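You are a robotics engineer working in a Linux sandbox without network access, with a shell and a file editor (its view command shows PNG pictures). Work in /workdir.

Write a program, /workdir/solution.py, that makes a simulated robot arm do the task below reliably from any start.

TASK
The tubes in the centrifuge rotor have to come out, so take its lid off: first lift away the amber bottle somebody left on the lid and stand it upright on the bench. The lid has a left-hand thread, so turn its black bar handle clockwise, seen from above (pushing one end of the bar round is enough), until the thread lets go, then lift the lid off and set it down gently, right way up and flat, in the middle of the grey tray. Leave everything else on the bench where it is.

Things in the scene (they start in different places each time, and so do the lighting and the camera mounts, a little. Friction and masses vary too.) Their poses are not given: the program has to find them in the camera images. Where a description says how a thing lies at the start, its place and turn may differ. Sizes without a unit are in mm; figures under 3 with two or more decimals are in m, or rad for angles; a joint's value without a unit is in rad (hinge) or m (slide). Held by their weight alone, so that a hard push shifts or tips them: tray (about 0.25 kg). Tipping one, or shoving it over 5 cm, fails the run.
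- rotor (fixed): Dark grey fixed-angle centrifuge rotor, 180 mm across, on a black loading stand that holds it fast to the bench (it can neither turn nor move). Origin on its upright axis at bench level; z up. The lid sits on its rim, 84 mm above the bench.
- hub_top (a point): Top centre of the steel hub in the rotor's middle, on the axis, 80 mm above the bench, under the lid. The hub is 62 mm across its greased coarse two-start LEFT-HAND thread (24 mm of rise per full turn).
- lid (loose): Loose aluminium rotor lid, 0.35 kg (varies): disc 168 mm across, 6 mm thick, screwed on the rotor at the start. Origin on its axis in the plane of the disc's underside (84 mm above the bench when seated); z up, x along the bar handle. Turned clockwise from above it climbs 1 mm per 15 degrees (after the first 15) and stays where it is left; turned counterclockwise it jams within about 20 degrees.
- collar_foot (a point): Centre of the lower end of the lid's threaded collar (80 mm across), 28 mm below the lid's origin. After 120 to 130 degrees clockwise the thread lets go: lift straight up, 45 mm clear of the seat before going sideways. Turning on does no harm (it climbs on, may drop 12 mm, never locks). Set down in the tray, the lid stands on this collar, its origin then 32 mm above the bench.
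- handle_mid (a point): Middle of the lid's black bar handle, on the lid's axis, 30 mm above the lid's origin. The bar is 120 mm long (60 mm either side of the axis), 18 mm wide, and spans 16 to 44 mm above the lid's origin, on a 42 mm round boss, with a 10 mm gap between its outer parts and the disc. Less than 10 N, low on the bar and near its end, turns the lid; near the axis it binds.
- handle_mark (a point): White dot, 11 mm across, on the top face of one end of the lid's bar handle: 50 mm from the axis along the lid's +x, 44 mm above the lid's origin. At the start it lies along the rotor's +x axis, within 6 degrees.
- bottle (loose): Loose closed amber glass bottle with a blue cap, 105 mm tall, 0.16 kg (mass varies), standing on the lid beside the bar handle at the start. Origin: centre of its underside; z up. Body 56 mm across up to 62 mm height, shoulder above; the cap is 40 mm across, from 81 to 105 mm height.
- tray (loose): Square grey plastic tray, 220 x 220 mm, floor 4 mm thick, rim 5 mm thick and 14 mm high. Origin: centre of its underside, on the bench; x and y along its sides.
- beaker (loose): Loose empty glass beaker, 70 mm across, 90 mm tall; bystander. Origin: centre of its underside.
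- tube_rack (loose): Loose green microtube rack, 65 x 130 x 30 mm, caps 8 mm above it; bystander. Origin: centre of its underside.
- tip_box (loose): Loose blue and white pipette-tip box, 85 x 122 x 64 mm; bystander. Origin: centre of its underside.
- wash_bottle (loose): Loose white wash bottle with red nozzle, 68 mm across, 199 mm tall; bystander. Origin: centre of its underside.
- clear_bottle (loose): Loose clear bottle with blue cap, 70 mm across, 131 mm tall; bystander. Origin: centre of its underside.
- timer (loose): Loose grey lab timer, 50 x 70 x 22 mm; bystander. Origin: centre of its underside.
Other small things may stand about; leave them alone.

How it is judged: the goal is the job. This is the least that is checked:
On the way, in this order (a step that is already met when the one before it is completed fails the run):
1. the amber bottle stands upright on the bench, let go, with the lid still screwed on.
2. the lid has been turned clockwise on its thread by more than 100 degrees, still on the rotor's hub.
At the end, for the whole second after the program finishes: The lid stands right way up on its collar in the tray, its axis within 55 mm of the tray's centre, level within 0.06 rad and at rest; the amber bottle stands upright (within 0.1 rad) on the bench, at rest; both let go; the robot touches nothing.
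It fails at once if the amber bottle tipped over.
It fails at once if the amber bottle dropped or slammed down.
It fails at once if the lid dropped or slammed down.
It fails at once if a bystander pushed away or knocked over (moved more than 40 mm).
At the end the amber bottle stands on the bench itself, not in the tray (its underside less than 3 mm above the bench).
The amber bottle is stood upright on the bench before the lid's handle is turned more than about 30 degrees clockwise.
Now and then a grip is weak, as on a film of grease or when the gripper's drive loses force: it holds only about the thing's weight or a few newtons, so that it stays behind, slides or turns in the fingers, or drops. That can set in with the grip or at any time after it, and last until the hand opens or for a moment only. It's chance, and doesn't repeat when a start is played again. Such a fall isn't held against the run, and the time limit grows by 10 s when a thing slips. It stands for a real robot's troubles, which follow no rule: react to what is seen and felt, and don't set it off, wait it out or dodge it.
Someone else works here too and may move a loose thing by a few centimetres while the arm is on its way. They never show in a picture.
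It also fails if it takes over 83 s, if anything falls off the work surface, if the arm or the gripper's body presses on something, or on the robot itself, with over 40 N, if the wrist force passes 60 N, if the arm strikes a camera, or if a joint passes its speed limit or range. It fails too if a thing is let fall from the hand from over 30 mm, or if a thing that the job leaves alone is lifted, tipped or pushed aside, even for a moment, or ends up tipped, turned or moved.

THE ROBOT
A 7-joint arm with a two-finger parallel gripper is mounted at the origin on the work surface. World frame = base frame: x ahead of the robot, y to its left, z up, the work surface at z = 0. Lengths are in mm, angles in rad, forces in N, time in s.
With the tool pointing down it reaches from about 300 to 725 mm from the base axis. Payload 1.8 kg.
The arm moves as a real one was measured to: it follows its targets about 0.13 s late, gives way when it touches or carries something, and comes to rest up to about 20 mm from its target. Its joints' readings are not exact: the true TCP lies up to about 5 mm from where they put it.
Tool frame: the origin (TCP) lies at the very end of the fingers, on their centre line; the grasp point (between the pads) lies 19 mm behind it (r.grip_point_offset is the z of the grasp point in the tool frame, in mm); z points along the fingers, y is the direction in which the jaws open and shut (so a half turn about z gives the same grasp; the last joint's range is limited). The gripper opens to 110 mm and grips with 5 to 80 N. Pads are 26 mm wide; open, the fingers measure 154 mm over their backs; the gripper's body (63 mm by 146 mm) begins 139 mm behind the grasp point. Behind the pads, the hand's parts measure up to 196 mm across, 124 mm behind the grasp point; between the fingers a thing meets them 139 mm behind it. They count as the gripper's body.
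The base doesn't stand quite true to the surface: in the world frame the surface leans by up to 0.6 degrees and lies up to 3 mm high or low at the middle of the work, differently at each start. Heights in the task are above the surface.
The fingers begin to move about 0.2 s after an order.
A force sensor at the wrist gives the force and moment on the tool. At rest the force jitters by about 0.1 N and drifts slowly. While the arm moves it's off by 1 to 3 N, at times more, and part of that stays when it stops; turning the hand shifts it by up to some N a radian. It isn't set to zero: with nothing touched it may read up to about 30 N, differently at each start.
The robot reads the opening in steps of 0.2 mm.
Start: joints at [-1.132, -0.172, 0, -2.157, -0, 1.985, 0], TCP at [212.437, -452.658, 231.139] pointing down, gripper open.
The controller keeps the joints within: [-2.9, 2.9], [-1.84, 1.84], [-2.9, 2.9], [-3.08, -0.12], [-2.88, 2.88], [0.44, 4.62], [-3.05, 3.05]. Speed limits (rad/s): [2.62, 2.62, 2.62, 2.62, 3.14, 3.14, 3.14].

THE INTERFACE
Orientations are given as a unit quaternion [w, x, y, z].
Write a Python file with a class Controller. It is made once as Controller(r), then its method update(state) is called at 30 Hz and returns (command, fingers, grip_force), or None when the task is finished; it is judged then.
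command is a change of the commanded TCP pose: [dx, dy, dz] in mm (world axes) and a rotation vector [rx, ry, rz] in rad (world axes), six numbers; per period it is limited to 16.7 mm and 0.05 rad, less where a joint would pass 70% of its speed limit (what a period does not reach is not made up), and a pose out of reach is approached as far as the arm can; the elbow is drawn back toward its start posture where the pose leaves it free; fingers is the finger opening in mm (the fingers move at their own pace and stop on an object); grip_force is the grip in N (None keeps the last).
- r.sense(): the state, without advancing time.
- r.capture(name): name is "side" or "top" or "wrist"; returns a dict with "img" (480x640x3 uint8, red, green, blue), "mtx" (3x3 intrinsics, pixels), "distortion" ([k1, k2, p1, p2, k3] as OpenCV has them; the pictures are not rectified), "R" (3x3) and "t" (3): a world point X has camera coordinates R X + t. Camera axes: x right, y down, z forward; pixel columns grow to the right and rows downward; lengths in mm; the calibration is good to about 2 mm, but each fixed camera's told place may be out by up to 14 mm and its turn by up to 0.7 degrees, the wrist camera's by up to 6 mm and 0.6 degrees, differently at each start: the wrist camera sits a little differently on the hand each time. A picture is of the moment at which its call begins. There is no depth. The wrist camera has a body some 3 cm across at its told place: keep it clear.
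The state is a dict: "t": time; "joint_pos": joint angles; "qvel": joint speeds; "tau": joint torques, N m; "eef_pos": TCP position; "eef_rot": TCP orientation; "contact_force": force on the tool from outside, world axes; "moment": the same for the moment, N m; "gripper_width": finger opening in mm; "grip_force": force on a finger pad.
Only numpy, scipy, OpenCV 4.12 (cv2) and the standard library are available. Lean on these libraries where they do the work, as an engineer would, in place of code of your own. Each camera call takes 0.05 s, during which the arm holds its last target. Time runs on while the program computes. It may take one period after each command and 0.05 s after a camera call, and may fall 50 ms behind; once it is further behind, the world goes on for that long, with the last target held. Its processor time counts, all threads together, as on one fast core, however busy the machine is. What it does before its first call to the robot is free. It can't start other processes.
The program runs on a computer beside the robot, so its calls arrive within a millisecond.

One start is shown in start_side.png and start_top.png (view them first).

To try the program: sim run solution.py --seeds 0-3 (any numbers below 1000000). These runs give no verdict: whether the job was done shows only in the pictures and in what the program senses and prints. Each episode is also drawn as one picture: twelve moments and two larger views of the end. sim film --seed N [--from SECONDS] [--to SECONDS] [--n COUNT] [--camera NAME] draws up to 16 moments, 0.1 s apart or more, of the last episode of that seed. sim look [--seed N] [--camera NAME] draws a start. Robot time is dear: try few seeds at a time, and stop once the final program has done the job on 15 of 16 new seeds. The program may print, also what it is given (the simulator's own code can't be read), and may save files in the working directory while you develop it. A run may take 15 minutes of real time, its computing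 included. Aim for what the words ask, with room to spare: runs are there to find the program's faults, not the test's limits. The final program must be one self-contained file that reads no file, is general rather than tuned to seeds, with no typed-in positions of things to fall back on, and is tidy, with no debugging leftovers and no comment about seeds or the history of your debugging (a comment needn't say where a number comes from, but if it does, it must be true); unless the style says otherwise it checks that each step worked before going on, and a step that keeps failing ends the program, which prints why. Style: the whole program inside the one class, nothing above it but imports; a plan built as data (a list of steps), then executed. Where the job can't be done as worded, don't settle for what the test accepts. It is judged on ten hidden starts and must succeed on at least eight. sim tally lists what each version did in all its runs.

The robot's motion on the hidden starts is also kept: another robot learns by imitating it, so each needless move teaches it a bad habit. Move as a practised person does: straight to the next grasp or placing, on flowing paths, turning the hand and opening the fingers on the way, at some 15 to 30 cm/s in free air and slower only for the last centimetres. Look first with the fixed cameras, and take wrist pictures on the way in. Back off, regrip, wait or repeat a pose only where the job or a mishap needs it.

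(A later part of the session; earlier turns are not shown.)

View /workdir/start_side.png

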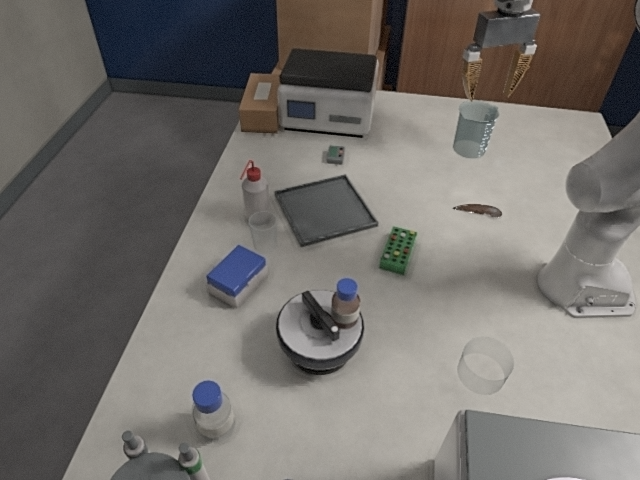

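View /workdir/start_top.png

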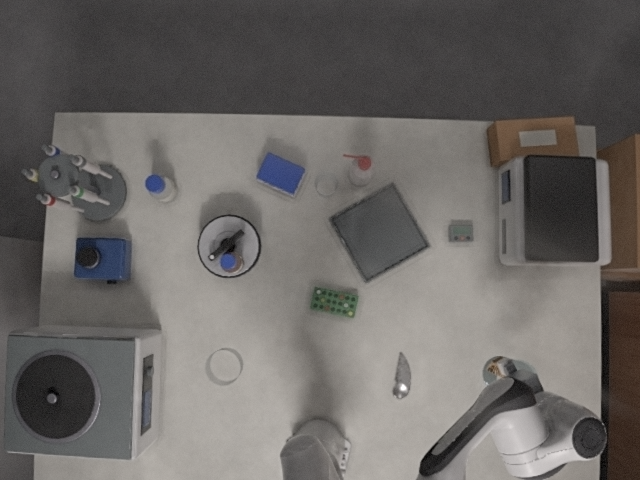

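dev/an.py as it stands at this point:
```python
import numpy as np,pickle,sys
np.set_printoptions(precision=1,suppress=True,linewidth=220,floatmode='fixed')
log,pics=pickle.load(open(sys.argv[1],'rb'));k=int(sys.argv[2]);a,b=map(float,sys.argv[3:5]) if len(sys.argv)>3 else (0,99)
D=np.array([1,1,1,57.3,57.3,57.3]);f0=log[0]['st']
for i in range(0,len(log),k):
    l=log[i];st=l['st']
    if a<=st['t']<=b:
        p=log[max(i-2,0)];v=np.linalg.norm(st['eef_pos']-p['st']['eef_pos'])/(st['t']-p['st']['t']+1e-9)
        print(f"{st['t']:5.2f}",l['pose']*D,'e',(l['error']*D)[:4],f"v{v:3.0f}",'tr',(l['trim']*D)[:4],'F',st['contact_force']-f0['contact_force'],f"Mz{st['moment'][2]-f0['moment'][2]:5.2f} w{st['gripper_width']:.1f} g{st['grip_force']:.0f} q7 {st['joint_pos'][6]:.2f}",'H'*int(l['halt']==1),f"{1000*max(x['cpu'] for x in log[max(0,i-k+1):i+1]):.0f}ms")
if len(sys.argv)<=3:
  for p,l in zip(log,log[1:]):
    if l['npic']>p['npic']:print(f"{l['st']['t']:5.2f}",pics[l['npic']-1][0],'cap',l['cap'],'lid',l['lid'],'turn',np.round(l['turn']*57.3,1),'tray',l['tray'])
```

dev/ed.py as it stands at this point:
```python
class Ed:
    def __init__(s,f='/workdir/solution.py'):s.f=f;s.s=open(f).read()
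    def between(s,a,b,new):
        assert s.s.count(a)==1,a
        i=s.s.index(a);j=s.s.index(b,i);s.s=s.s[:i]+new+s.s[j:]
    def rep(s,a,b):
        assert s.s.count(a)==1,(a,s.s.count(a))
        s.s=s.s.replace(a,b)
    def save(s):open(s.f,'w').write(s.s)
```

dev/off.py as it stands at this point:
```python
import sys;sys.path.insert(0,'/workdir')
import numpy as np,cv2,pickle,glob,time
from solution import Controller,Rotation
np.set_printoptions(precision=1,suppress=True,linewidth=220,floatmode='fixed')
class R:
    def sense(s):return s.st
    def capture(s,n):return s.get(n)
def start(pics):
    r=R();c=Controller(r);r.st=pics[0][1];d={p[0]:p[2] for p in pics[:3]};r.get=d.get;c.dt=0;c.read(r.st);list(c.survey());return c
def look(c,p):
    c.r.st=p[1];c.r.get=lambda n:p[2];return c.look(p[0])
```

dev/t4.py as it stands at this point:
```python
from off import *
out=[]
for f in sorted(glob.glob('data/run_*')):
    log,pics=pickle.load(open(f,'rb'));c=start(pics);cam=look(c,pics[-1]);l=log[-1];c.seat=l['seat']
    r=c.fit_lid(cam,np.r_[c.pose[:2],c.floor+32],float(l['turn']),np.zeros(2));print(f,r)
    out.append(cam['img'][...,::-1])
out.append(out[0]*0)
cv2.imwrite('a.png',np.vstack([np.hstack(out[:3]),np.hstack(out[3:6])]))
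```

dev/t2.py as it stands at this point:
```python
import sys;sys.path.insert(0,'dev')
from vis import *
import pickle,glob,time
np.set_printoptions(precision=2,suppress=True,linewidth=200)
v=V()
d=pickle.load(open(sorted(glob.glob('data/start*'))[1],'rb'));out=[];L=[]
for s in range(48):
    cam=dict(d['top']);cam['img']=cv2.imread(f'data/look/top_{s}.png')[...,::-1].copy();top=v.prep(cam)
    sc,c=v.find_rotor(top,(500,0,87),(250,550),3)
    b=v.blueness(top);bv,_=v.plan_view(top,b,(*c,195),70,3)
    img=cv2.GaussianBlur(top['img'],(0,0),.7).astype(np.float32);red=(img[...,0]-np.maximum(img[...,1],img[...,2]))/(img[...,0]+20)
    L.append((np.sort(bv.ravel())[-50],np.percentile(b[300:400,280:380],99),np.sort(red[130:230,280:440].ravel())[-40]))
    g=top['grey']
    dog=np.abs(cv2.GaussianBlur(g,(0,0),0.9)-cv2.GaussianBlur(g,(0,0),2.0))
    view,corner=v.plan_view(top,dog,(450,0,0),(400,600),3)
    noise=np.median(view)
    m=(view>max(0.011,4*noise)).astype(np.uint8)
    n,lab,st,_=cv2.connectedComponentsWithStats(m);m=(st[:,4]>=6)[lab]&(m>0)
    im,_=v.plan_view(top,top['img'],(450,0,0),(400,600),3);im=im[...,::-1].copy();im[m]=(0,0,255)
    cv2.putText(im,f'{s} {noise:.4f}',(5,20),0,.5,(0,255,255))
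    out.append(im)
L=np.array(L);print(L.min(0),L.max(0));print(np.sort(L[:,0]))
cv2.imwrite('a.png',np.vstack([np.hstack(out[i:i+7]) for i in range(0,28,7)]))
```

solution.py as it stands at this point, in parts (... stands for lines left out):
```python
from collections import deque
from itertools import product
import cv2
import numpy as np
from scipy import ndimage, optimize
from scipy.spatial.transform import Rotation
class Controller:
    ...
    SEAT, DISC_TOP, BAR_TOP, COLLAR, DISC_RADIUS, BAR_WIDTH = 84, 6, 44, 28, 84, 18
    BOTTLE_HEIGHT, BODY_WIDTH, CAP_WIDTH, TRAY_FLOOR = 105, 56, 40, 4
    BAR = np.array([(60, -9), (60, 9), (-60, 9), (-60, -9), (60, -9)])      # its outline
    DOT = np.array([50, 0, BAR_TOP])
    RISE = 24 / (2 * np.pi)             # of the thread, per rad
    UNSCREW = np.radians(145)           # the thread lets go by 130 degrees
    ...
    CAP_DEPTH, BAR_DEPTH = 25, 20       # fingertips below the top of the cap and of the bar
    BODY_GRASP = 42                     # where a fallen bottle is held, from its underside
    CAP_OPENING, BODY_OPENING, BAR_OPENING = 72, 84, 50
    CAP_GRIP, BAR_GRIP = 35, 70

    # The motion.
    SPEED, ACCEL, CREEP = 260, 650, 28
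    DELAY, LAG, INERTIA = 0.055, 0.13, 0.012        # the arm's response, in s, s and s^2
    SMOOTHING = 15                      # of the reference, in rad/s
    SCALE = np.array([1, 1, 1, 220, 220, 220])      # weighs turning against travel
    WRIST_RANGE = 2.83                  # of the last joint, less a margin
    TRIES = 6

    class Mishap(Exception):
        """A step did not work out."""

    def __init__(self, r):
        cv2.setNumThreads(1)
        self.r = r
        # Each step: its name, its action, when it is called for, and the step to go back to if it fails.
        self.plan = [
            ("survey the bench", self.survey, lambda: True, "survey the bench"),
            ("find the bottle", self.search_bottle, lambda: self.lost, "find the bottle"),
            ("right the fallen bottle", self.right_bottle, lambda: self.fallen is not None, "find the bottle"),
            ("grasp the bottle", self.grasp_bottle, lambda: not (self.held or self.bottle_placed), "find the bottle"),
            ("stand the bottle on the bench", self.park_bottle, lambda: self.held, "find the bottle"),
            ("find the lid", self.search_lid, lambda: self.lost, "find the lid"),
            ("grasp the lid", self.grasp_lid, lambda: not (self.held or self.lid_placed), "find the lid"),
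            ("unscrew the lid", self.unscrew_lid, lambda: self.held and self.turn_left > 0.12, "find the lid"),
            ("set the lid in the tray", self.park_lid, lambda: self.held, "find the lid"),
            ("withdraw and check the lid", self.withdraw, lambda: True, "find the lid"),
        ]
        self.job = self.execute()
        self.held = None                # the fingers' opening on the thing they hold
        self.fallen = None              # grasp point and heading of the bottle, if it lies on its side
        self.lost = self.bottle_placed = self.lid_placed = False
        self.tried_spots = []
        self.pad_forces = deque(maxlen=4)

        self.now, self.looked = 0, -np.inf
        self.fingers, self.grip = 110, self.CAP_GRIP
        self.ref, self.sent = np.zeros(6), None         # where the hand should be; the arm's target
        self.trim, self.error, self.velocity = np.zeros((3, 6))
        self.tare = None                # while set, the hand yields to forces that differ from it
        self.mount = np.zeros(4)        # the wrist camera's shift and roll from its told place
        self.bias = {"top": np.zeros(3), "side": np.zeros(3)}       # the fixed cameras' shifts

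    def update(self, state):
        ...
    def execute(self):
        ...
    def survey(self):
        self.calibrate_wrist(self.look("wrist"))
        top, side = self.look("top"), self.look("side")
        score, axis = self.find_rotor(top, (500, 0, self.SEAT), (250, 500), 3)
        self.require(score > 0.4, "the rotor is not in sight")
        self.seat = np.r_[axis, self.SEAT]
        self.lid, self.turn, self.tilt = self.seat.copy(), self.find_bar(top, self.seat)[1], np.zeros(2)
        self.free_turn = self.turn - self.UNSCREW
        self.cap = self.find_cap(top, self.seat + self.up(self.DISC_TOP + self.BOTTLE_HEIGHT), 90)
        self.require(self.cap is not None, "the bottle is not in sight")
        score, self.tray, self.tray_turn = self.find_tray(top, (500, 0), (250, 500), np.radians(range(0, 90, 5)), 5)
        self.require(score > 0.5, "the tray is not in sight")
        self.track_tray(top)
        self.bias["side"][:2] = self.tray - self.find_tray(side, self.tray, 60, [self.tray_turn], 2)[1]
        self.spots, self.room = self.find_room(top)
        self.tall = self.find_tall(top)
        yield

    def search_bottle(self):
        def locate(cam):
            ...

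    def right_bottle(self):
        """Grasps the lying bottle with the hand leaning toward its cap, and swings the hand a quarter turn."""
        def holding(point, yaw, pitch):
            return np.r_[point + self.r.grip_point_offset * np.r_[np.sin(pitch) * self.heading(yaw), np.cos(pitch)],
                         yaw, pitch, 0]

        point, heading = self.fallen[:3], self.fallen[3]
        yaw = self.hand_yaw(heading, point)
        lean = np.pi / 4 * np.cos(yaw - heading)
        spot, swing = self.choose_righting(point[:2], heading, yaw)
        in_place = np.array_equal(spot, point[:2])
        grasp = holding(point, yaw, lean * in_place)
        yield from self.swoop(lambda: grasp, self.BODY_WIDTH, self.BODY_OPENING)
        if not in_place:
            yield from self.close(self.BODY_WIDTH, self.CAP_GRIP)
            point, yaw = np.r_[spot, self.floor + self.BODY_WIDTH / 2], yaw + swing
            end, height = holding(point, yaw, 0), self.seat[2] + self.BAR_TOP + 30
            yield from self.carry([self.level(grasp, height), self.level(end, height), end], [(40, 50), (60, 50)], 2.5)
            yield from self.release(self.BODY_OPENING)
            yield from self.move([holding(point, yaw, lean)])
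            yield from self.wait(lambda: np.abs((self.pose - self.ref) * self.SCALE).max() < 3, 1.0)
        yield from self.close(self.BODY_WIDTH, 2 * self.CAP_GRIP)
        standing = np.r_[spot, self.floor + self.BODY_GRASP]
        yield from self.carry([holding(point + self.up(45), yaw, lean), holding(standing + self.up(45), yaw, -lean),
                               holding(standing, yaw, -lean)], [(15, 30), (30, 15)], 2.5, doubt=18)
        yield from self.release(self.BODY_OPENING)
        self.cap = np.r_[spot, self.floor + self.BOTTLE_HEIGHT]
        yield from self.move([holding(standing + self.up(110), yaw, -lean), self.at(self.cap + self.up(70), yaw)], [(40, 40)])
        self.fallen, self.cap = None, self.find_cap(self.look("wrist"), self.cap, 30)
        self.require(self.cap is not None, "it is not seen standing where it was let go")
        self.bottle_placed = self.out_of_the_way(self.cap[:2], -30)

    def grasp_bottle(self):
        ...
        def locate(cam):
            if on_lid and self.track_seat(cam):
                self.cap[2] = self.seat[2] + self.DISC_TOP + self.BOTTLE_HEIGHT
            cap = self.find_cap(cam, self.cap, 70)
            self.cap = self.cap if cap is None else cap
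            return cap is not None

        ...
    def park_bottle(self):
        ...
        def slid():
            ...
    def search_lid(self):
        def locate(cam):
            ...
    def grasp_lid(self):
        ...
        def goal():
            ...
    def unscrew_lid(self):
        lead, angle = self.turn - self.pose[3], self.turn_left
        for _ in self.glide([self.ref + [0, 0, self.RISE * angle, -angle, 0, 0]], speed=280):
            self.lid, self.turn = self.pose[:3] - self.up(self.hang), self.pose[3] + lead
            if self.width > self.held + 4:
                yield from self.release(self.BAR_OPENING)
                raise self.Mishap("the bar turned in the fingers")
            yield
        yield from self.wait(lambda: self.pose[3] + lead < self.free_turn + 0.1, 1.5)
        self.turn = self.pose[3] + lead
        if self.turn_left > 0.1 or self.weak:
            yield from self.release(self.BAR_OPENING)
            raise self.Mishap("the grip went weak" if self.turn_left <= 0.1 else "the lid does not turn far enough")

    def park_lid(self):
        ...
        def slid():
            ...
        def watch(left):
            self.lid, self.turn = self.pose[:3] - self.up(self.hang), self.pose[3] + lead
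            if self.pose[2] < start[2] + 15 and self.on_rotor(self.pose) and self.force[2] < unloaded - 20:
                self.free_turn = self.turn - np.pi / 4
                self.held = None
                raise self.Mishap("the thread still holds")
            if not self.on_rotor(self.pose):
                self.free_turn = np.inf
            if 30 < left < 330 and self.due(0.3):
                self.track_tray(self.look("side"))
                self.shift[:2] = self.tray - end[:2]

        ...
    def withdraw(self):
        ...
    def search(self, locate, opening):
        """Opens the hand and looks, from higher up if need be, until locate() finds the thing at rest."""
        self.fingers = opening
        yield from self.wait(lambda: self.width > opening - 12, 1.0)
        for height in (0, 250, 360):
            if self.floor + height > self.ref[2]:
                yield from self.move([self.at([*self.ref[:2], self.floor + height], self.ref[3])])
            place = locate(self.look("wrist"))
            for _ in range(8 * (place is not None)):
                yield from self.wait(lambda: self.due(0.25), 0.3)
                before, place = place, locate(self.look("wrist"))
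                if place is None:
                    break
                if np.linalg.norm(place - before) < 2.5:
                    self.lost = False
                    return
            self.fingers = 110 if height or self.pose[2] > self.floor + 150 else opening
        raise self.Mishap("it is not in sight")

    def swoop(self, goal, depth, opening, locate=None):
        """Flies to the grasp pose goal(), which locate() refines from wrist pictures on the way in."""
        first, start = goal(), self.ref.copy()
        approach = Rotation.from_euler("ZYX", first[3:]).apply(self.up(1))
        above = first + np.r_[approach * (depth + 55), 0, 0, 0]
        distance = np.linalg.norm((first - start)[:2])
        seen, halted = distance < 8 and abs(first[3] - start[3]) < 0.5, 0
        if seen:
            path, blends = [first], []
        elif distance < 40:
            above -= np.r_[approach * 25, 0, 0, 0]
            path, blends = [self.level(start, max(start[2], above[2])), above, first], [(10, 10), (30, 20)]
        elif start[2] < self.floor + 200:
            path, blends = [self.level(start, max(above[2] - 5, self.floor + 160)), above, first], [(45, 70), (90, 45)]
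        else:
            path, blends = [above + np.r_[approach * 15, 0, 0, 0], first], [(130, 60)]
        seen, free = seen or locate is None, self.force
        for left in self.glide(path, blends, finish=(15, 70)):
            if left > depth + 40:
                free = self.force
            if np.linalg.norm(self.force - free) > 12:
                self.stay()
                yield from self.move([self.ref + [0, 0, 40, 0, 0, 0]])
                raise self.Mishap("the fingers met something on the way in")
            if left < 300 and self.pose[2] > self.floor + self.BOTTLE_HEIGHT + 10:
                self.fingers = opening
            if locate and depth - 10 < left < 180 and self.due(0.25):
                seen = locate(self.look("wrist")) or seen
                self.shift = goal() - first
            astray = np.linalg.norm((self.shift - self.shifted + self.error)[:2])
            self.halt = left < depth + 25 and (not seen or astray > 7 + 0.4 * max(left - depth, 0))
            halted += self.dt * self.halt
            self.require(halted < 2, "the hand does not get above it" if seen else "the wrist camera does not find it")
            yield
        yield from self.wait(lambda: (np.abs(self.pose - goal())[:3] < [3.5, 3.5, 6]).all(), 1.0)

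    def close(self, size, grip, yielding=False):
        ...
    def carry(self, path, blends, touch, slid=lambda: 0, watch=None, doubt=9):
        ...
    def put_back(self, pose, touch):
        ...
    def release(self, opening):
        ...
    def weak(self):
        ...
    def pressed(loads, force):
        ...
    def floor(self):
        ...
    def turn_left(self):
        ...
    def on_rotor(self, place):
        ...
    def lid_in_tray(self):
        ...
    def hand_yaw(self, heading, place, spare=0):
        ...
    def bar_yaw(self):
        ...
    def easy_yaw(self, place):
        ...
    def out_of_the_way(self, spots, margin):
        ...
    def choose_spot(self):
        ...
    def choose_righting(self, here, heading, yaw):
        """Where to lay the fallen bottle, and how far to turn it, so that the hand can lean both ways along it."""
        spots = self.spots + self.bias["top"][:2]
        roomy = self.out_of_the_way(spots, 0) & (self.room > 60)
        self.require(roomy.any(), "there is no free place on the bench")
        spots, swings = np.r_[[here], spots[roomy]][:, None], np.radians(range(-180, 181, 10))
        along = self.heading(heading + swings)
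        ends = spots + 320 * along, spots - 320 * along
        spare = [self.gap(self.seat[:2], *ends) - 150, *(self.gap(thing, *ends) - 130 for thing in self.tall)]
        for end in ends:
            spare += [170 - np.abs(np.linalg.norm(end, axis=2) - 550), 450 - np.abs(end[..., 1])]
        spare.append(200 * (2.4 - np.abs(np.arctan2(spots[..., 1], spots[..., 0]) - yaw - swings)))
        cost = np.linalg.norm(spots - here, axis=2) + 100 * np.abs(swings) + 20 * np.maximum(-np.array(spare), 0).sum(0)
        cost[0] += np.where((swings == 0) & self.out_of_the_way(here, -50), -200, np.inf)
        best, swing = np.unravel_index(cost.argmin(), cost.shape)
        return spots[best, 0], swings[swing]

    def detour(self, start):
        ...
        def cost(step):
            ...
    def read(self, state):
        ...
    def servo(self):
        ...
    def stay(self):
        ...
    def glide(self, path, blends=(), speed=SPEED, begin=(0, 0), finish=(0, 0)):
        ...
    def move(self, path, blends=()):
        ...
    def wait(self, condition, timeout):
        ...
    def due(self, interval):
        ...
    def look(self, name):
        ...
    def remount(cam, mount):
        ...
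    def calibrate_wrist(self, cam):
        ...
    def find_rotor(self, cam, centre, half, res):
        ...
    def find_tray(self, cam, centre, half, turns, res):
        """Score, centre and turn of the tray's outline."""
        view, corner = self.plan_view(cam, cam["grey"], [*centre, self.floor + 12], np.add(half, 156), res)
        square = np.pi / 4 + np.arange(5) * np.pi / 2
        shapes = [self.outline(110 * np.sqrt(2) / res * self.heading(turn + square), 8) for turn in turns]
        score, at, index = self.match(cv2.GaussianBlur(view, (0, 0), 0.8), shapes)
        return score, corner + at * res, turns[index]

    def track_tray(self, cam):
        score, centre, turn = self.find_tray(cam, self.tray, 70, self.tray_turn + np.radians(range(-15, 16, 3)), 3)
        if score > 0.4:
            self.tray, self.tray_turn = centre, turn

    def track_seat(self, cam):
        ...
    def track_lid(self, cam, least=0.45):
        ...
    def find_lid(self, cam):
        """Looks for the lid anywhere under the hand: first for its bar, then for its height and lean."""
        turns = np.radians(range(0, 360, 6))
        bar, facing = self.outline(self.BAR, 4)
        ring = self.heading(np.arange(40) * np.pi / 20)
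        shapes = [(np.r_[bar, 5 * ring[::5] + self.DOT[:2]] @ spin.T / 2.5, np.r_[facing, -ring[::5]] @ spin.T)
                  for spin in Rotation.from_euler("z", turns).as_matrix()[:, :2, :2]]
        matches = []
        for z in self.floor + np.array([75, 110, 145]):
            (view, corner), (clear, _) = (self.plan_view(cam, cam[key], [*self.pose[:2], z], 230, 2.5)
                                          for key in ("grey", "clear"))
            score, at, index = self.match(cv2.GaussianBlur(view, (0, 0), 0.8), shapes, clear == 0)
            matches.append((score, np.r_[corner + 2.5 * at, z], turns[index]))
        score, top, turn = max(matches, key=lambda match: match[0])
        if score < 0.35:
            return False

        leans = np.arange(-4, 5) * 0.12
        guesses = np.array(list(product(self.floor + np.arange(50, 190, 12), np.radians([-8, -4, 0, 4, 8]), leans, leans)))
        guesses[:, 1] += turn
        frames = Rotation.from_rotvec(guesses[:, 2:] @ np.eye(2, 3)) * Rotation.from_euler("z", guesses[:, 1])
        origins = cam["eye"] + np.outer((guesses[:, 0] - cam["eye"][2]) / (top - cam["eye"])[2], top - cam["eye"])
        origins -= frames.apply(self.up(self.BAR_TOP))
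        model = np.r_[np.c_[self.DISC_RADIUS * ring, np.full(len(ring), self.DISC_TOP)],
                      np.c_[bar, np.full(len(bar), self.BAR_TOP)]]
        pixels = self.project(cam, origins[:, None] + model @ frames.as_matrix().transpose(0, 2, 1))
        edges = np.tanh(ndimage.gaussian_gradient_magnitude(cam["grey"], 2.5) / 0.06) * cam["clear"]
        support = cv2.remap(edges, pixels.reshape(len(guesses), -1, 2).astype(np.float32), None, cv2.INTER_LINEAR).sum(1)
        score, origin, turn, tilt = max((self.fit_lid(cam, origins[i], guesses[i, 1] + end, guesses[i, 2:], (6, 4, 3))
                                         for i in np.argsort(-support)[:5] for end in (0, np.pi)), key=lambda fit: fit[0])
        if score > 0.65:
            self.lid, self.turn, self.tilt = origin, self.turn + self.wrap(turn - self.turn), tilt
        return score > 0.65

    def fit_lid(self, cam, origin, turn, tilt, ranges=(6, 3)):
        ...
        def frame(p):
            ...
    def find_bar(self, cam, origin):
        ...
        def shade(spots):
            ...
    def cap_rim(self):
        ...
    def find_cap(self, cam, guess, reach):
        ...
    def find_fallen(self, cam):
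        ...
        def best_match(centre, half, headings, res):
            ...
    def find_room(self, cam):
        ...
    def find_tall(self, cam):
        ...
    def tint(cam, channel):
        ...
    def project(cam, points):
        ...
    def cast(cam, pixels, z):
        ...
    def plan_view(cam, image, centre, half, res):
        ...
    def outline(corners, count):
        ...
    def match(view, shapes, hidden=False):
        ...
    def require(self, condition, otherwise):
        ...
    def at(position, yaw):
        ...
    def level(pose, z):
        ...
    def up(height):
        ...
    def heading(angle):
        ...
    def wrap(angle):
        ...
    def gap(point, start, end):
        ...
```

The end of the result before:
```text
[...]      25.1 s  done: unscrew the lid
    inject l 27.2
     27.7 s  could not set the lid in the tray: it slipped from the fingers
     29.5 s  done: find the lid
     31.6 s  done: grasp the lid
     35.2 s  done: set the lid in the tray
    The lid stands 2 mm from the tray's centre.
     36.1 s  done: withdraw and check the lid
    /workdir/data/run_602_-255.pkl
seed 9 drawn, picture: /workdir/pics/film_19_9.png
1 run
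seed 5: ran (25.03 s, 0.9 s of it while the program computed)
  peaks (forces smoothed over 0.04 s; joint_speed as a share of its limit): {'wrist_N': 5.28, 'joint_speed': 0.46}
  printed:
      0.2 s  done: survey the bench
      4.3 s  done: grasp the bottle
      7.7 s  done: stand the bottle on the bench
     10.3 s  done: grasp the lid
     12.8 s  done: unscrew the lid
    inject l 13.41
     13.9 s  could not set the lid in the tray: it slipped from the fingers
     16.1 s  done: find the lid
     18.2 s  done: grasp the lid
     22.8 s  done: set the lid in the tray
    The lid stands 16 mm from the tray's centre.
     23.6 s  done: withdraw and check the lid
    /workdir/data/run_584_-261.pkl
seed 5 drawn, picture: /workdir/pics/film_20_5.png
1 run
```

```bash
cd /workdir; sim film --seed 9 --from 8 --to 20 --n 12 --camera side; python3 dev/an.py data/run_602_-255.pkl 8 12.5 20.3 | cut -c1-175; python3 dev/an.py data/run_584_-261.pkl 1000 | tail -12
```

View /workdir/pics/film_19_9.png

```text
picture: /workdir/pics/part_1_9.png
12.72 [ 343.1 -215.2   12.9   30.4    0.1   -0.2] e [-0.4  0.6 -1.3 -0.4] v 28 tr [ 1.1 -4.4  0.9  0.6] F [-0.0  0.3 -2.1] Mz 0.01 w52.8 g35 q7 -1.08  0ms
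12.98 [ 344.8 -216.3   10.4   30.4   -0.1   -0.5] e [-0.3  0.2 -0.1 -0.4] v  6 tr [ 0.5 -3.8 -0.5  0.1] F [-1.0  0.9  3.2] Mz 0.01 w52.8 g35 q7 -1.08  0ms
13.25 [ 344.7 -216.7   10.4   30.4   -0.1   -0.5] e [-0.2  0.6 -0.1 -0.4] v  3 tr [ 0.2 -3.3 -0.6 -0.3] F [-0.5 -0.1 -0.3] Mz 0.01 w79.7 g0 q7 -1.08  1ms
13.52 [ 347.9 -214.1   10.5   29.7   -3.0    0.6] e [-3.0 -1.6  0.0  0.3] v 32 tr [-1.0 -3.6 -0.7 -0.3] F [0.9 1.2 0.4] Mz 0.02 w84.0 g0 q7 -1.18  1ms
13.78 [ 347.3 -218.7    6.3   29.5  -14.4    0.9] e [0.4 5.3 5.8 0.5] v 41 tr [-4.7 -1.3  2.4  0.2] F [0.1 0.8 0.7] Mz 0.05 w84.0 g1 q7 -1.68  1ms
14.05 [ 346.0 -210.9   12.1   29.8  -29.2    0.2] e [5.3 0.6 1.9 0.2] v 82 tr [-0.0  4.6  8.0  0.6] F [-1.1  0.5  0.0] Mz 0.04 w84.0 g0 q7 -2.24  0ms
14.32 [ 350.0 -202.2   22.3   30.3  -41.1   -0.5] e [ 3.6 -6.2 -7.0 -0.3] v 13 tr [ 4.3 -0.3  2.8  0.4] F [-1.4  0.9  0.1] Mz 0.06 w84.0 g0 q7 -2.54  1ms
14.58 [ 352.4 -207.9   15.0   30.0  -44.3    0.2] e [ 1.8 -0.0  0.7  0.0] v 38 tr [ 7.5 -3.2 -0.7  0.3] F [-0.5 -0.4  0.0] Mz-0.02 w84.0 g0 q7 -2.63  0ms
14.85 [ 354.9 -207.8   12.5   29.9  -44.9    0.5] e [-0.7 -0.1  3.2  0.1] v  4 tr [ 7.6 -3.2  2.5  0.4] F [-0.3  0.4  0.5] Mz 0.02 w69.8 g0 q7 -2.64  1ms
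15.12 [ 355.0 -208.6   12.8   29.8  -45.1    0.4] e [-0.7  0.8  3.6  0.2] v  2 tr [ 6.8 -2.6  5.8  0.5] F [-0.6  0.3 -1.8] Mz-0.00 w52.4 g70 q7 -2.64  1ms
15.38 [ 357.5 -212.2   25.3   30.3  -45.1   -0.1] e [-3.2  4.3  7.6 -0.3] v 86 tr [ 4.2  0.2 13.4  0.4] F [-0.6 -0.2 -3.7] Mz-0.01 w52.4 g70 q7 -2.60  1ms
15.65 [ 356.5 -212.8   56.6   30.0  -41.5    0.1] e [-3.1  4.4  0.6 -0.0] v 97 tr [ 0.7  5.7 18.5  0.3] F [-1.5 -0.5 -1.0] Mz-0.06 w52.4 g70 q7 -2.41  1ms
15.92 [ 351.8 -205.6   67.9   30.4  -27.9    0.2] e [-1.9 -4.7 -4.8 -0.4] v 40 tr [-1.3  4.6 15.5  0.1] F [-0.3 -0.4 -1.8] Mz 0.01 w52.4 g70 q7 -1.99  1ms
16.18 [ 342.2 -207.6   69.9   30.5  -10.5   -0.8] e [ 3.1 -5.5 -3.8 -0.5] v 59 tr [-1.6 -2.7  9.6 -0.5] F [-1.0  0.5 -2.5] Mz-0.01 w52.4 g70 q7 -1.47  0ms
16.45 [ 331.5 -214.7   76.5   30.1    8.0   -1.5] e [ 9.1 -1.1 -7.6 -0.1] v 47 tr [ 6.2 -6.0  3.5 -0.8] F [-0.5  1.7 -1.3] Mz-0.00 w52.4 g70 q7 -0.99  0ms
16.72 [ 332.2 -220.3   77.0   29.9   25.0   -0.3] e [ 3.9  1.9 -5.3  0.1] v 29 tr [14.2 -4.9 -4.7 -0.8] F [ 0.0  1.1 -1.4] Mz 0.01 w52.4 g70 q7 -0.63  2ms
16.98 [ 337.8 -218.4   64.7   30.3   37.8    1.4] e [-5.3 -2.0  8.2 -0.3] v 55 tr [11.5 -5.4 -2.4 -0.9] F [ 0.6  0.2 -3.3] Mz 0.02 w52.4 g70 q7 -0.43  1ms
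17.25 [ 335.5 -219.3   45.8   30.3   43.9    1.3] e [-4.3 -1.9  9.8 -0.3] v 68 tr [ 5.7 -7.7  9.2 -1.3] F [-0.1  1.1 -3.4] Mz-0.01 w52.4 g70 q7 -0.36  1ms
17.52 [ 332.1 -222.6   44.5   30.0   45.5    0.4] e [-1.0  1.4 -0.4  0.0] v  9 tr [ 3.9 -7.5 13.6 -1.4] F [-0.2  0.2 -2.3] Mz 0.00 w52.4 g70 q7 -0.35  1ms
17.78 [ 333.6 -225.0   42.0   29.7   45.8   -0.5] e [-2.5  3.8 -5.6  0.3] v 29 tr [ 2.4 -4.4  8.9 -1.2] F [ 0.0  0.0 -1.3] Mz 0.03 w52.4 g70 q7 -0.35  2ms
18.05 [ 331.7 -226.7   34.5   29.8   45.8   -0.9] e [0.0 0.0 0.0 0.2] v 17 tr [ 0.5  0.0  4.2 -1.1] F [0.8 0.2 5.0] Mz 0.08 w52.4 g70 q7 -0.35  0ms
18.32 [ 330.3 -230.0   34.1   29.1   45.6   -1.0] e [1.4 3.3 0.4 0.9] v 16 tr [ 1.4  1.9  4.1 -0.4] F [-0.7  0.3  0.0] Mz 0.03 w66.5 g0 q7 -0.36  1ms
18.58 [ 331.4 -228.1   34.9   29.6   45.1   -0.2] e [0.3 1.6 3.0 0.4] v 36 tr [2.8 5.3 6.0 0.3] F [-0.6  0.5 -1.1] Mz-0.01 w84.0 g0 q7 -0.38  2ms
18.85 [ 333.9 -225.5   74.2   29.9   45.0   -0.1] e [-2.4  0.9  1.5  0.1] v223 tr [0.7 6.1 9.5 0.5] F [-0.8  1.3 -0.9] Mz 0.02 w84.0 g0 q7 -0.43  1ms
19.12 [ 339.4 -221.5  128.7   30.0   41.8   -0.1] e [-7.6 -0.1 -1.5  0.0] v166 tr [-5.1  6.6  8.8  0.6] F [ 0.5  0.3 -0.0] Mz 0.07 w84.0 g0 q7 -0.51  1ms
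19.38 [ 339.1 -218.9  150.1   30.3   31.5    0.9] e [-4.5 -0.4 -0.2 -0.3] v 46 tr [-11.1   6.4   6.8   0.4] F [ 0.6  0.5 -0.2] Mz-0.00 w84.0 g0 q7 -0.63  0ms
19.65 [ 335.2 -221.1  169.1   29.9   15.3    0.4] e [ 3.7  4.4 -4.8  0.1] v 72 tr [-11.5   9.4   4.1   0.3] F [-0.9 -1.2  0.6] Mz 0.02 w84.0 g0 q7 -0.83  1ms
19.92 [ 334.6 -213.0  174.1   30.0    4.0   -0.2] e [ 7.2 -2.0 -0.8 -0.0] v 29 tr [-4.0 10.5  0.2  0.4] F [-1.5 -0.4  0.1] Mz 0.01 w84.0 g0 q7 -0.96  1ms
20.23 [ 340.8 -211.0  173.6   30.5    0.3   -0.2] e [ 2.3 -3.6  2.7 -0.4] v 30 tr [1.4 7.0 2.6 0.3] F [-0.1  0.5 -0.4] Mz 0.00 w84.0 g0 q7 -1.02  29ms
16.85 wrist cap [ 416.7 -248.2  103.0] lid [ 584.7 -253.5   96.6] turn 137.6 tray [555.7 335.6]
17.10 wrist cap [ 416.7 -248.2  103.0] lid [ 584.7 -253.4   96.9] turn 137.3 tray [555.7 335.6]
17.35 wrist cap [ 416.7 -248.2  103.0] lid [ 584.5 -253.3   97.0] turn 137.3 tray [555.7 335.6]
18.17 top cap [ 416.7 -248.2  103.0] lid [ 582.2 -248.7   96.4] turn 137.3 tray [555.7 335.6]
18.58 wrist cap [ 416.7 -248.2  103.0] lid [ 578.7 -250.4  109.0] turn 136.9 tray [555.7 335.6]
20.23 side cap [ 416.7 -248.2  103.0] lid [564.8  57.1 142.8] turn 137.1 tray [555.7 335.6]
20.55 side cap [ 416.7 -248.2  103.0] lid [558.4 121.7 143.7] turn 137.1 tray [555.7 335.6]
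20.87 side cap [ 416.7 -248.2  103.0] lid [561.4 192.0 140.6] turn 137.2 tray [555.7 335.6]
21.18 side cap [ 416.7 -248.2  103.0] lid [559.7 261.1 136.4] turn 137.3 tray [555.7 335.6]
21.33 wrist cap [ 416.7 -248.2  103.0] lid [555.9 300.8 125.0] turn 137.4 tray [555.7 335.6]
21.65 side cap [ 416.7 -248.2  103.0] lid [555.5 325.7  96.8] turn 137.3 tray [555.7 332.6]
23.53 wrist cap [ 416.7 -248.2  103.0] lid [560.8 331.1  34.4] turn 137.7 tray [552.7 344.6]
```

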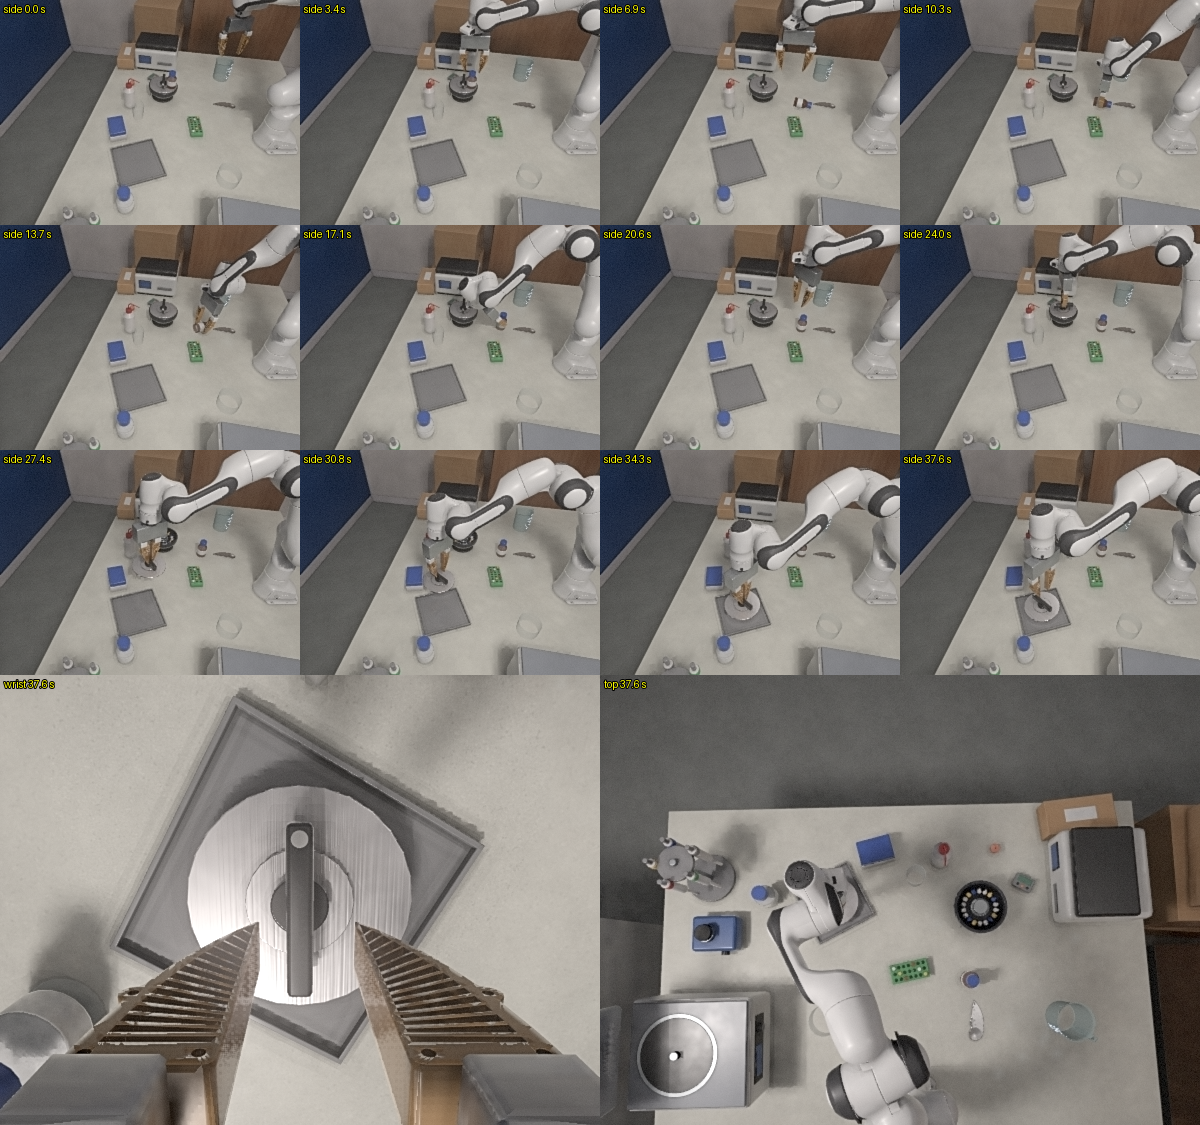

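```bash
cd /workdir/dev; python3 - <<'E'
from ed import Ed
e=Ed()
e.rep("SCALE = np.array([1, 1, 1, 220, 220, 220])      # weighs turning against travel","SCALE = np.array([1, 1, 1, 220, 420, 420])      # weighs turning against travel")
e.rep('''self.search_bottle, lambda: self.lost,''','''self.search_bottle, lambda: self.lost or self.fallen is not None,''')
e.rep('''        self.fingers = opening
        yield from self.wait(lambda: self.width > opening - 12, 1.0)
''','''        self.fingers, self.held = opening, None
        yield from self.wait(lambda: self.width > opening - 12, 1.0)
''')
e.rep('''        self.cap = self.find_cap(top, self.seat + self.up(self.DISC_TOP + self.BOTTLE_HEIGHT), 90)
        self.require(self.cap is not None, "the bottle is not in sight")
''','''        over_lid = self.seat + self.up(self.DISC_TOP + self.BOTTLE_HEIGHT)
        cap = self.find_cap(top, over_lid, 90)
        self.cap = over_lid if cap is None else cap     # if it does not show, the wrist camera looks for it there
''')
e.rep("        self.tall = self.find_tall(top)\n","        self.tall, self.lost = self.find_tall(top), False\n")
e.rep("self.find_cap(cam, self.cap, 70)","self.find_cap(cam, self.cap, 80)")
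e.rep("point, heading = self.fallen[:3], self.fallen[3]","point, heading = self.fallen[:3] + self.up(4), self.fallen[3]")
e.rep("np.r_[spot, self.floor + self.BODY_WIDTH / 2], yaw + swing","np.r_[spot, self.floor + self.BODY_WIDTH / 2 + 4], yaw + swing")
e.between("        for end in ends:\n","        cost = np.linalg.norm(spots - here, axis=2)",'''        bearing = np.arctan2(spots[..., 1], spots[..., 0])
        for end in ends:        # about where the wrist is while the hand leans
            joint = bearing + 1.8 * (np.arctan2(end[..., 1], end[..., 0]) - bearing) - yaw - swings
            spare += [170 - np.abs(np.linalg.norm(end, axis=2) - 550), 450 - np.abs(end[..., 1]), 200 * (2.7 - np.abs(joint))]
''')
e.rep('''            self.lid, self.turn = self.pose[:3] - self.up(self.hang), self.pose[3] + lead
            if self.pose[2] < start''','''            self.turn = self.pose[3] + lead
            if self.pose[2] < start''')
e.rep('''            if 30 < left < 330 and self.due(0.3):
                self.track_tray(self.look("side"))
''','''            if 25 < left < 330 and self.due(0.28):
                self.track_tray(self.look("side" if left > 100 else "wrist"))
''')
e.rep('''        score, at, index = self.match(cv2.GaussianBlur(view, (0, 0), 0.8), shapes)
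        return score, corner + at * res, turns[index]''','''        score, at, index = self.match(cv2.GaussianBlur(view, (0, 0), 0.8), shapes, clear == 0)
        return score, corner + at * res, turns[index]''')
e.rep('''        view, corner = self.plan_view(cam, cam["grey"], [*centre, self.floor + 12], np.add(half, 156), res)
''','''        (view, corner), (clear, _) = (self.plan_view(cam, cam[key], [*centre, self.floor + 12], np.add(half, 156), res)
                                      for key in ("grey", "clear"))
''')
e.rep('''        elif start[2] < self.floor + 200:
            path, blends = [self.level(start, max(above[2] - 5, self.floor + 160)), above, first], [(45, 70), (90, 45)]
        else:
            path, blends = [above + np.r_[approach * 15, 0, 0, 0], first], [(130, 60)]
''','''        elif start[2] < self.floor + 200:
            path, blends = [self.level(start, above[2] - 5), above, first], [(45, 70), (90, 45)]
        else:
            path, blends = [above + np.r_[approach * 15, 0, 0, 0], first], [(130, 60)]
''')
e.rep('''        above = first + np.r_[approach * (depth + 55), 0, 0, 0]
''','''        above = first + np.r_[approach * max(depth + 55, self.floor + 170 - first[2]), 0, 0, 0]
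''')
e.save()
E
cd ..; cat > dev/t9.py <<'E'
from off import *
for f in sorted(glob.glob('data/run_*')):
    log,pics=pickle.load(open(f,'rb'));c=start(pics);c.seat=log[-1]['seat'];c.tray=log[-1]['tray']
    if log[-1]['pose'][2]>160 or np.linalg.norm(log[-1]['pose'][:2]-c.tray)>40:continue
    print(f,c.tray)
    for p in pics[3:]:
        if p[0]=='wrist' and np.linalg.norm(p[1]['eef_pos'][:2]-c.tray)<120:
            cam=look(c,p);r=c.find_tray(cam,c.tray,70,c.tray_turn+np.radians(range(-15,16,3)),3);print('  ',c.pose[:3],c.width,round(r[0],2),r[1]-c.tray)
E
OMP_NUM_THREADS=1 python3 dev/t9.py
seq 100 219 | xargs -P1 -I{} sh -c 'p=$(sim look --seed {} --camera top | cut -d" " -f2); mv $p data/look/top_{}.png'
cat > dev/t10.py <<'E'
from off import *
d=pickle.load(open(sorted(glob.glob('data/start*'))[1],'rb'));L=[]
for s in [*range(48),*range(100,220)]:
    P=[(n,d['state'],d[n]) for n in('wrist','side')]+[('top',d['state'],dict(d['top'],img=cv2.imread(f'data/look/top_{s}.png')[...,::-1].copy()))]
    try:
        c=start(P);cam=look(c,P[2]);c.pose[:2]=c.cap[:2];rel=(c.cap-c.seat)[:2];spot,ob=c.choose_spot();dist=np.linalg.norm(spot-c.cap[:2]);c.cap=np.r_[spot,105];via=c.detour(c.seat[:2])
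        room=c.room[np.linalg.norm(c.spots-spot,axis=1).argmin()]
        L.append([c.find_rotor(cam,c.seat,10,3)[0]*100,c.find_bar(cam,c.seat)[0]*100,c.find_tray(cam,c.tray,10,[c.tray_turn],3)[0]*100,np.hypot(*rel),np.degrees(np.arctan2(rel[1],rel[0])-c.turn)%180,dist,room,np.hypot(*c.seat[:2]),np.hypot(*c.tray)])
        if via or L[-1][3]<40 or room<65:print(s,np.array(L[-1]),via)
    except Exception as e:print(s,repr(e))
print(np.min(L,0),np.max(L,0),sep='\n')
E
OMP_NUM_THREADS=1 python3 dev/t10.py
```

```text
data/run_413_-273.pkl [585.0  86.5]
   [589.3  85.7 140.6] 50.052 0.68 [3.0 3.0]
   [588.1  85.7 142.7] 50.052 0.68 [3.0 3.0]
data/run_467_297.pkl [ 514.9 -113.2]
   [ 515.6 -111.2  151.0] 50.052 0.7 [ 0.0 -6.0]
   [ 512.9 -111.3  150.6] 50.052 0.7 [ 0.0 -6.0]
data/run_482_-246.pkl [543.0 176.3]
   [546.0 175.4 139.1] 50.052 0.66 [0.0 3.0]
   [544.8 175.2 141.3] 50.052 0.63 [0.0 3.0]
data/run_515_294.pkl [ 518.2 -328.5]
   [ 520.0 -279.5  157.1] 15.52 0.42 [ 0.0 15.0]
   [ 518.2 -319.1  137.6] 50.052 0.66 [-3.0  6.0]
   [ 517.1 -318.4  139.8] 50.052 0.66 [-3.0  3.0]
data/run_584_-261.pkl [552.7 344.6]
   [557.0 293.6 151.8] 15.52 0.4 [6.0 6.0]
   [558.8 332.6 130.6] 50.052 0.66 [0.0 0.0]
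   [557.9 332.2 132.6] 50.052 0.65 [0.0 0.0]
data/run_602_-255.pkl [627.7 239.5]
   [641.3 148.8 174.0] 44.038000000000004 0.4 [18.0  9.0]
   [638.0 152.7 246.9] 109.998 0.5 [21.0 12.0]
   [636.9 152.4 249.2] 109.998 0.51 [24.0 12.0]
   [638.9 144.4 242.7] 60.528 0.5 [24.0  9.0]
   [652.6 122.9 204.4] 50.052 0.45 [21.0  6.0]
   [631.2 206.6 159.5] 15.52 0.36 [6.0 3.0]
   [625.2 237.0 134.1] 50.052 0.63 [0.0 0.0]
   [624.2 236.6 135.4] 50.052 0.62 [0.0 0.0]
data/run_620_168.pkl [ 510.2 -294.4]
   [ 511.6 -292.8  145.4] 50.052 0.66 [ 9.0 -9.0]
   [ 510.5 -292.5  147.5] 50.052 0.65 [ 9.0 -9.0]
100 [ 74.5 109.5  78.5  48.8  73.7 187.1  63.9 629.0 497.5] []
110 [ 85.5 160.8  78.0  52.4  62.8 122.2  56.0 540.1 654.5] []
128 [ 70.9 125.8  80.4  49.8 103.4 129.8  55.1 519.7 725.6] []
133 [ 73.8 134.8  81.6  49.3 103.6 141.1  63.9 530.9 556.8] []
144 [ 75.7  98.7  76.1  53.4 111.7 154.6  60.0 562.7 636.6] []
148 [ 75.9 134.5  79.7  48.9 110.9 137.8  63.2 533.1 447.2] []
160 [ 82.3 145.2  77.4  48.1 110.2 141.0  57.6 579.2 584.0] []
210 [ 85.4 133.1  79.4  48.0  74.0 169.4  64.7 576.2 584.5] []
215 [ 81.9  95.5  78.1  48.7  87.4 169.1  64.0 498.1 576.0] []
216 [ 78.8 126.2  82.8  48.2  88.5 134.5  63.9 598.9 627.2] []
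[ 57.9  53.9  71.4  41.2  55.8 120.1  55.1 447.4 442.3]
[ 87.0 194.4  86.1  58.0 129.3 320.6 122.2 712.1 731.3]
```

```bash
cd /workdir; sed -i 's/        if score > 0.4:\n            self.tray/X/' solution.py; cd dev; python3 - <<'E'
from ed import Ed
e=Ed()
e.rep('''        if score > 0.4:
            self.tray,''','''        if score > 0.35:
            self.tray,''')
e.save()
E
cd ..; cat > dev/t11.py <<'E'
from off import *
d=pickle.load(open(sorted(glob.glob('data/start*'))[1],'rb'));L=[]
for s in [*range(48),*range(100,220)]:
    P=[(n,d['state'],d[n]) for n in('wrist','side')]+[('top',d['state'],dict(d['top'],img=cv2.imread(f'data/look/top_{s}.png')[...,::-1].copy()))]
    c=start(P);L.append([s,np.hypot(*c.cap[:2]),np.hypot(*c.tray),c.gap(c.tall,c.seat[:2],c.tray).min(),np.degrees(np.arctan2(c.seat[1],c.seat[0]))])
L=np.array(L)
for k,sg in((1,-1),(2,-1),(3,1),(1,1)):print(L[np.argsort(sg*L[:,k])[:4]])
E
python3 dev/t11.py
```

```text
[[ 27.0 740.0 539.9 144.2 -25.9]
 [ 41.0 726.3 697.8 180.5 -26.9]
 [ 38.0 713.9 690.5 195.9 -28.7]
 [ 40.0 710.3 587.3 174.9 -27.5]]
[[ 26.0 646.6 731.3 175.7 -25.3]
 [128.0 545.2 725.6 209.2 -26.0]
 [116.0 601.5 710.1 190.1  23.5]
 [ 25.0 669.3 706.8 209.6  22.4]]
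[[115.0 659.1 697.4 142.1 -19.9]
 [ 27.0 740.0 539.9 144.2 -25.9]
 [189.0 577.4 622.0 155.0  30.4]
 [204.0 703.3 645.1 155.1 -16.7]]
[[215.0 450.1 576.0 226.8  18.3]
 [ 34.0 458.2 509.8 274.3  34.3]
 [177.0 461.3 506.3 245.1 -20.0]
 [173.0 461.4 630.2 295.0 -19.6]]
```

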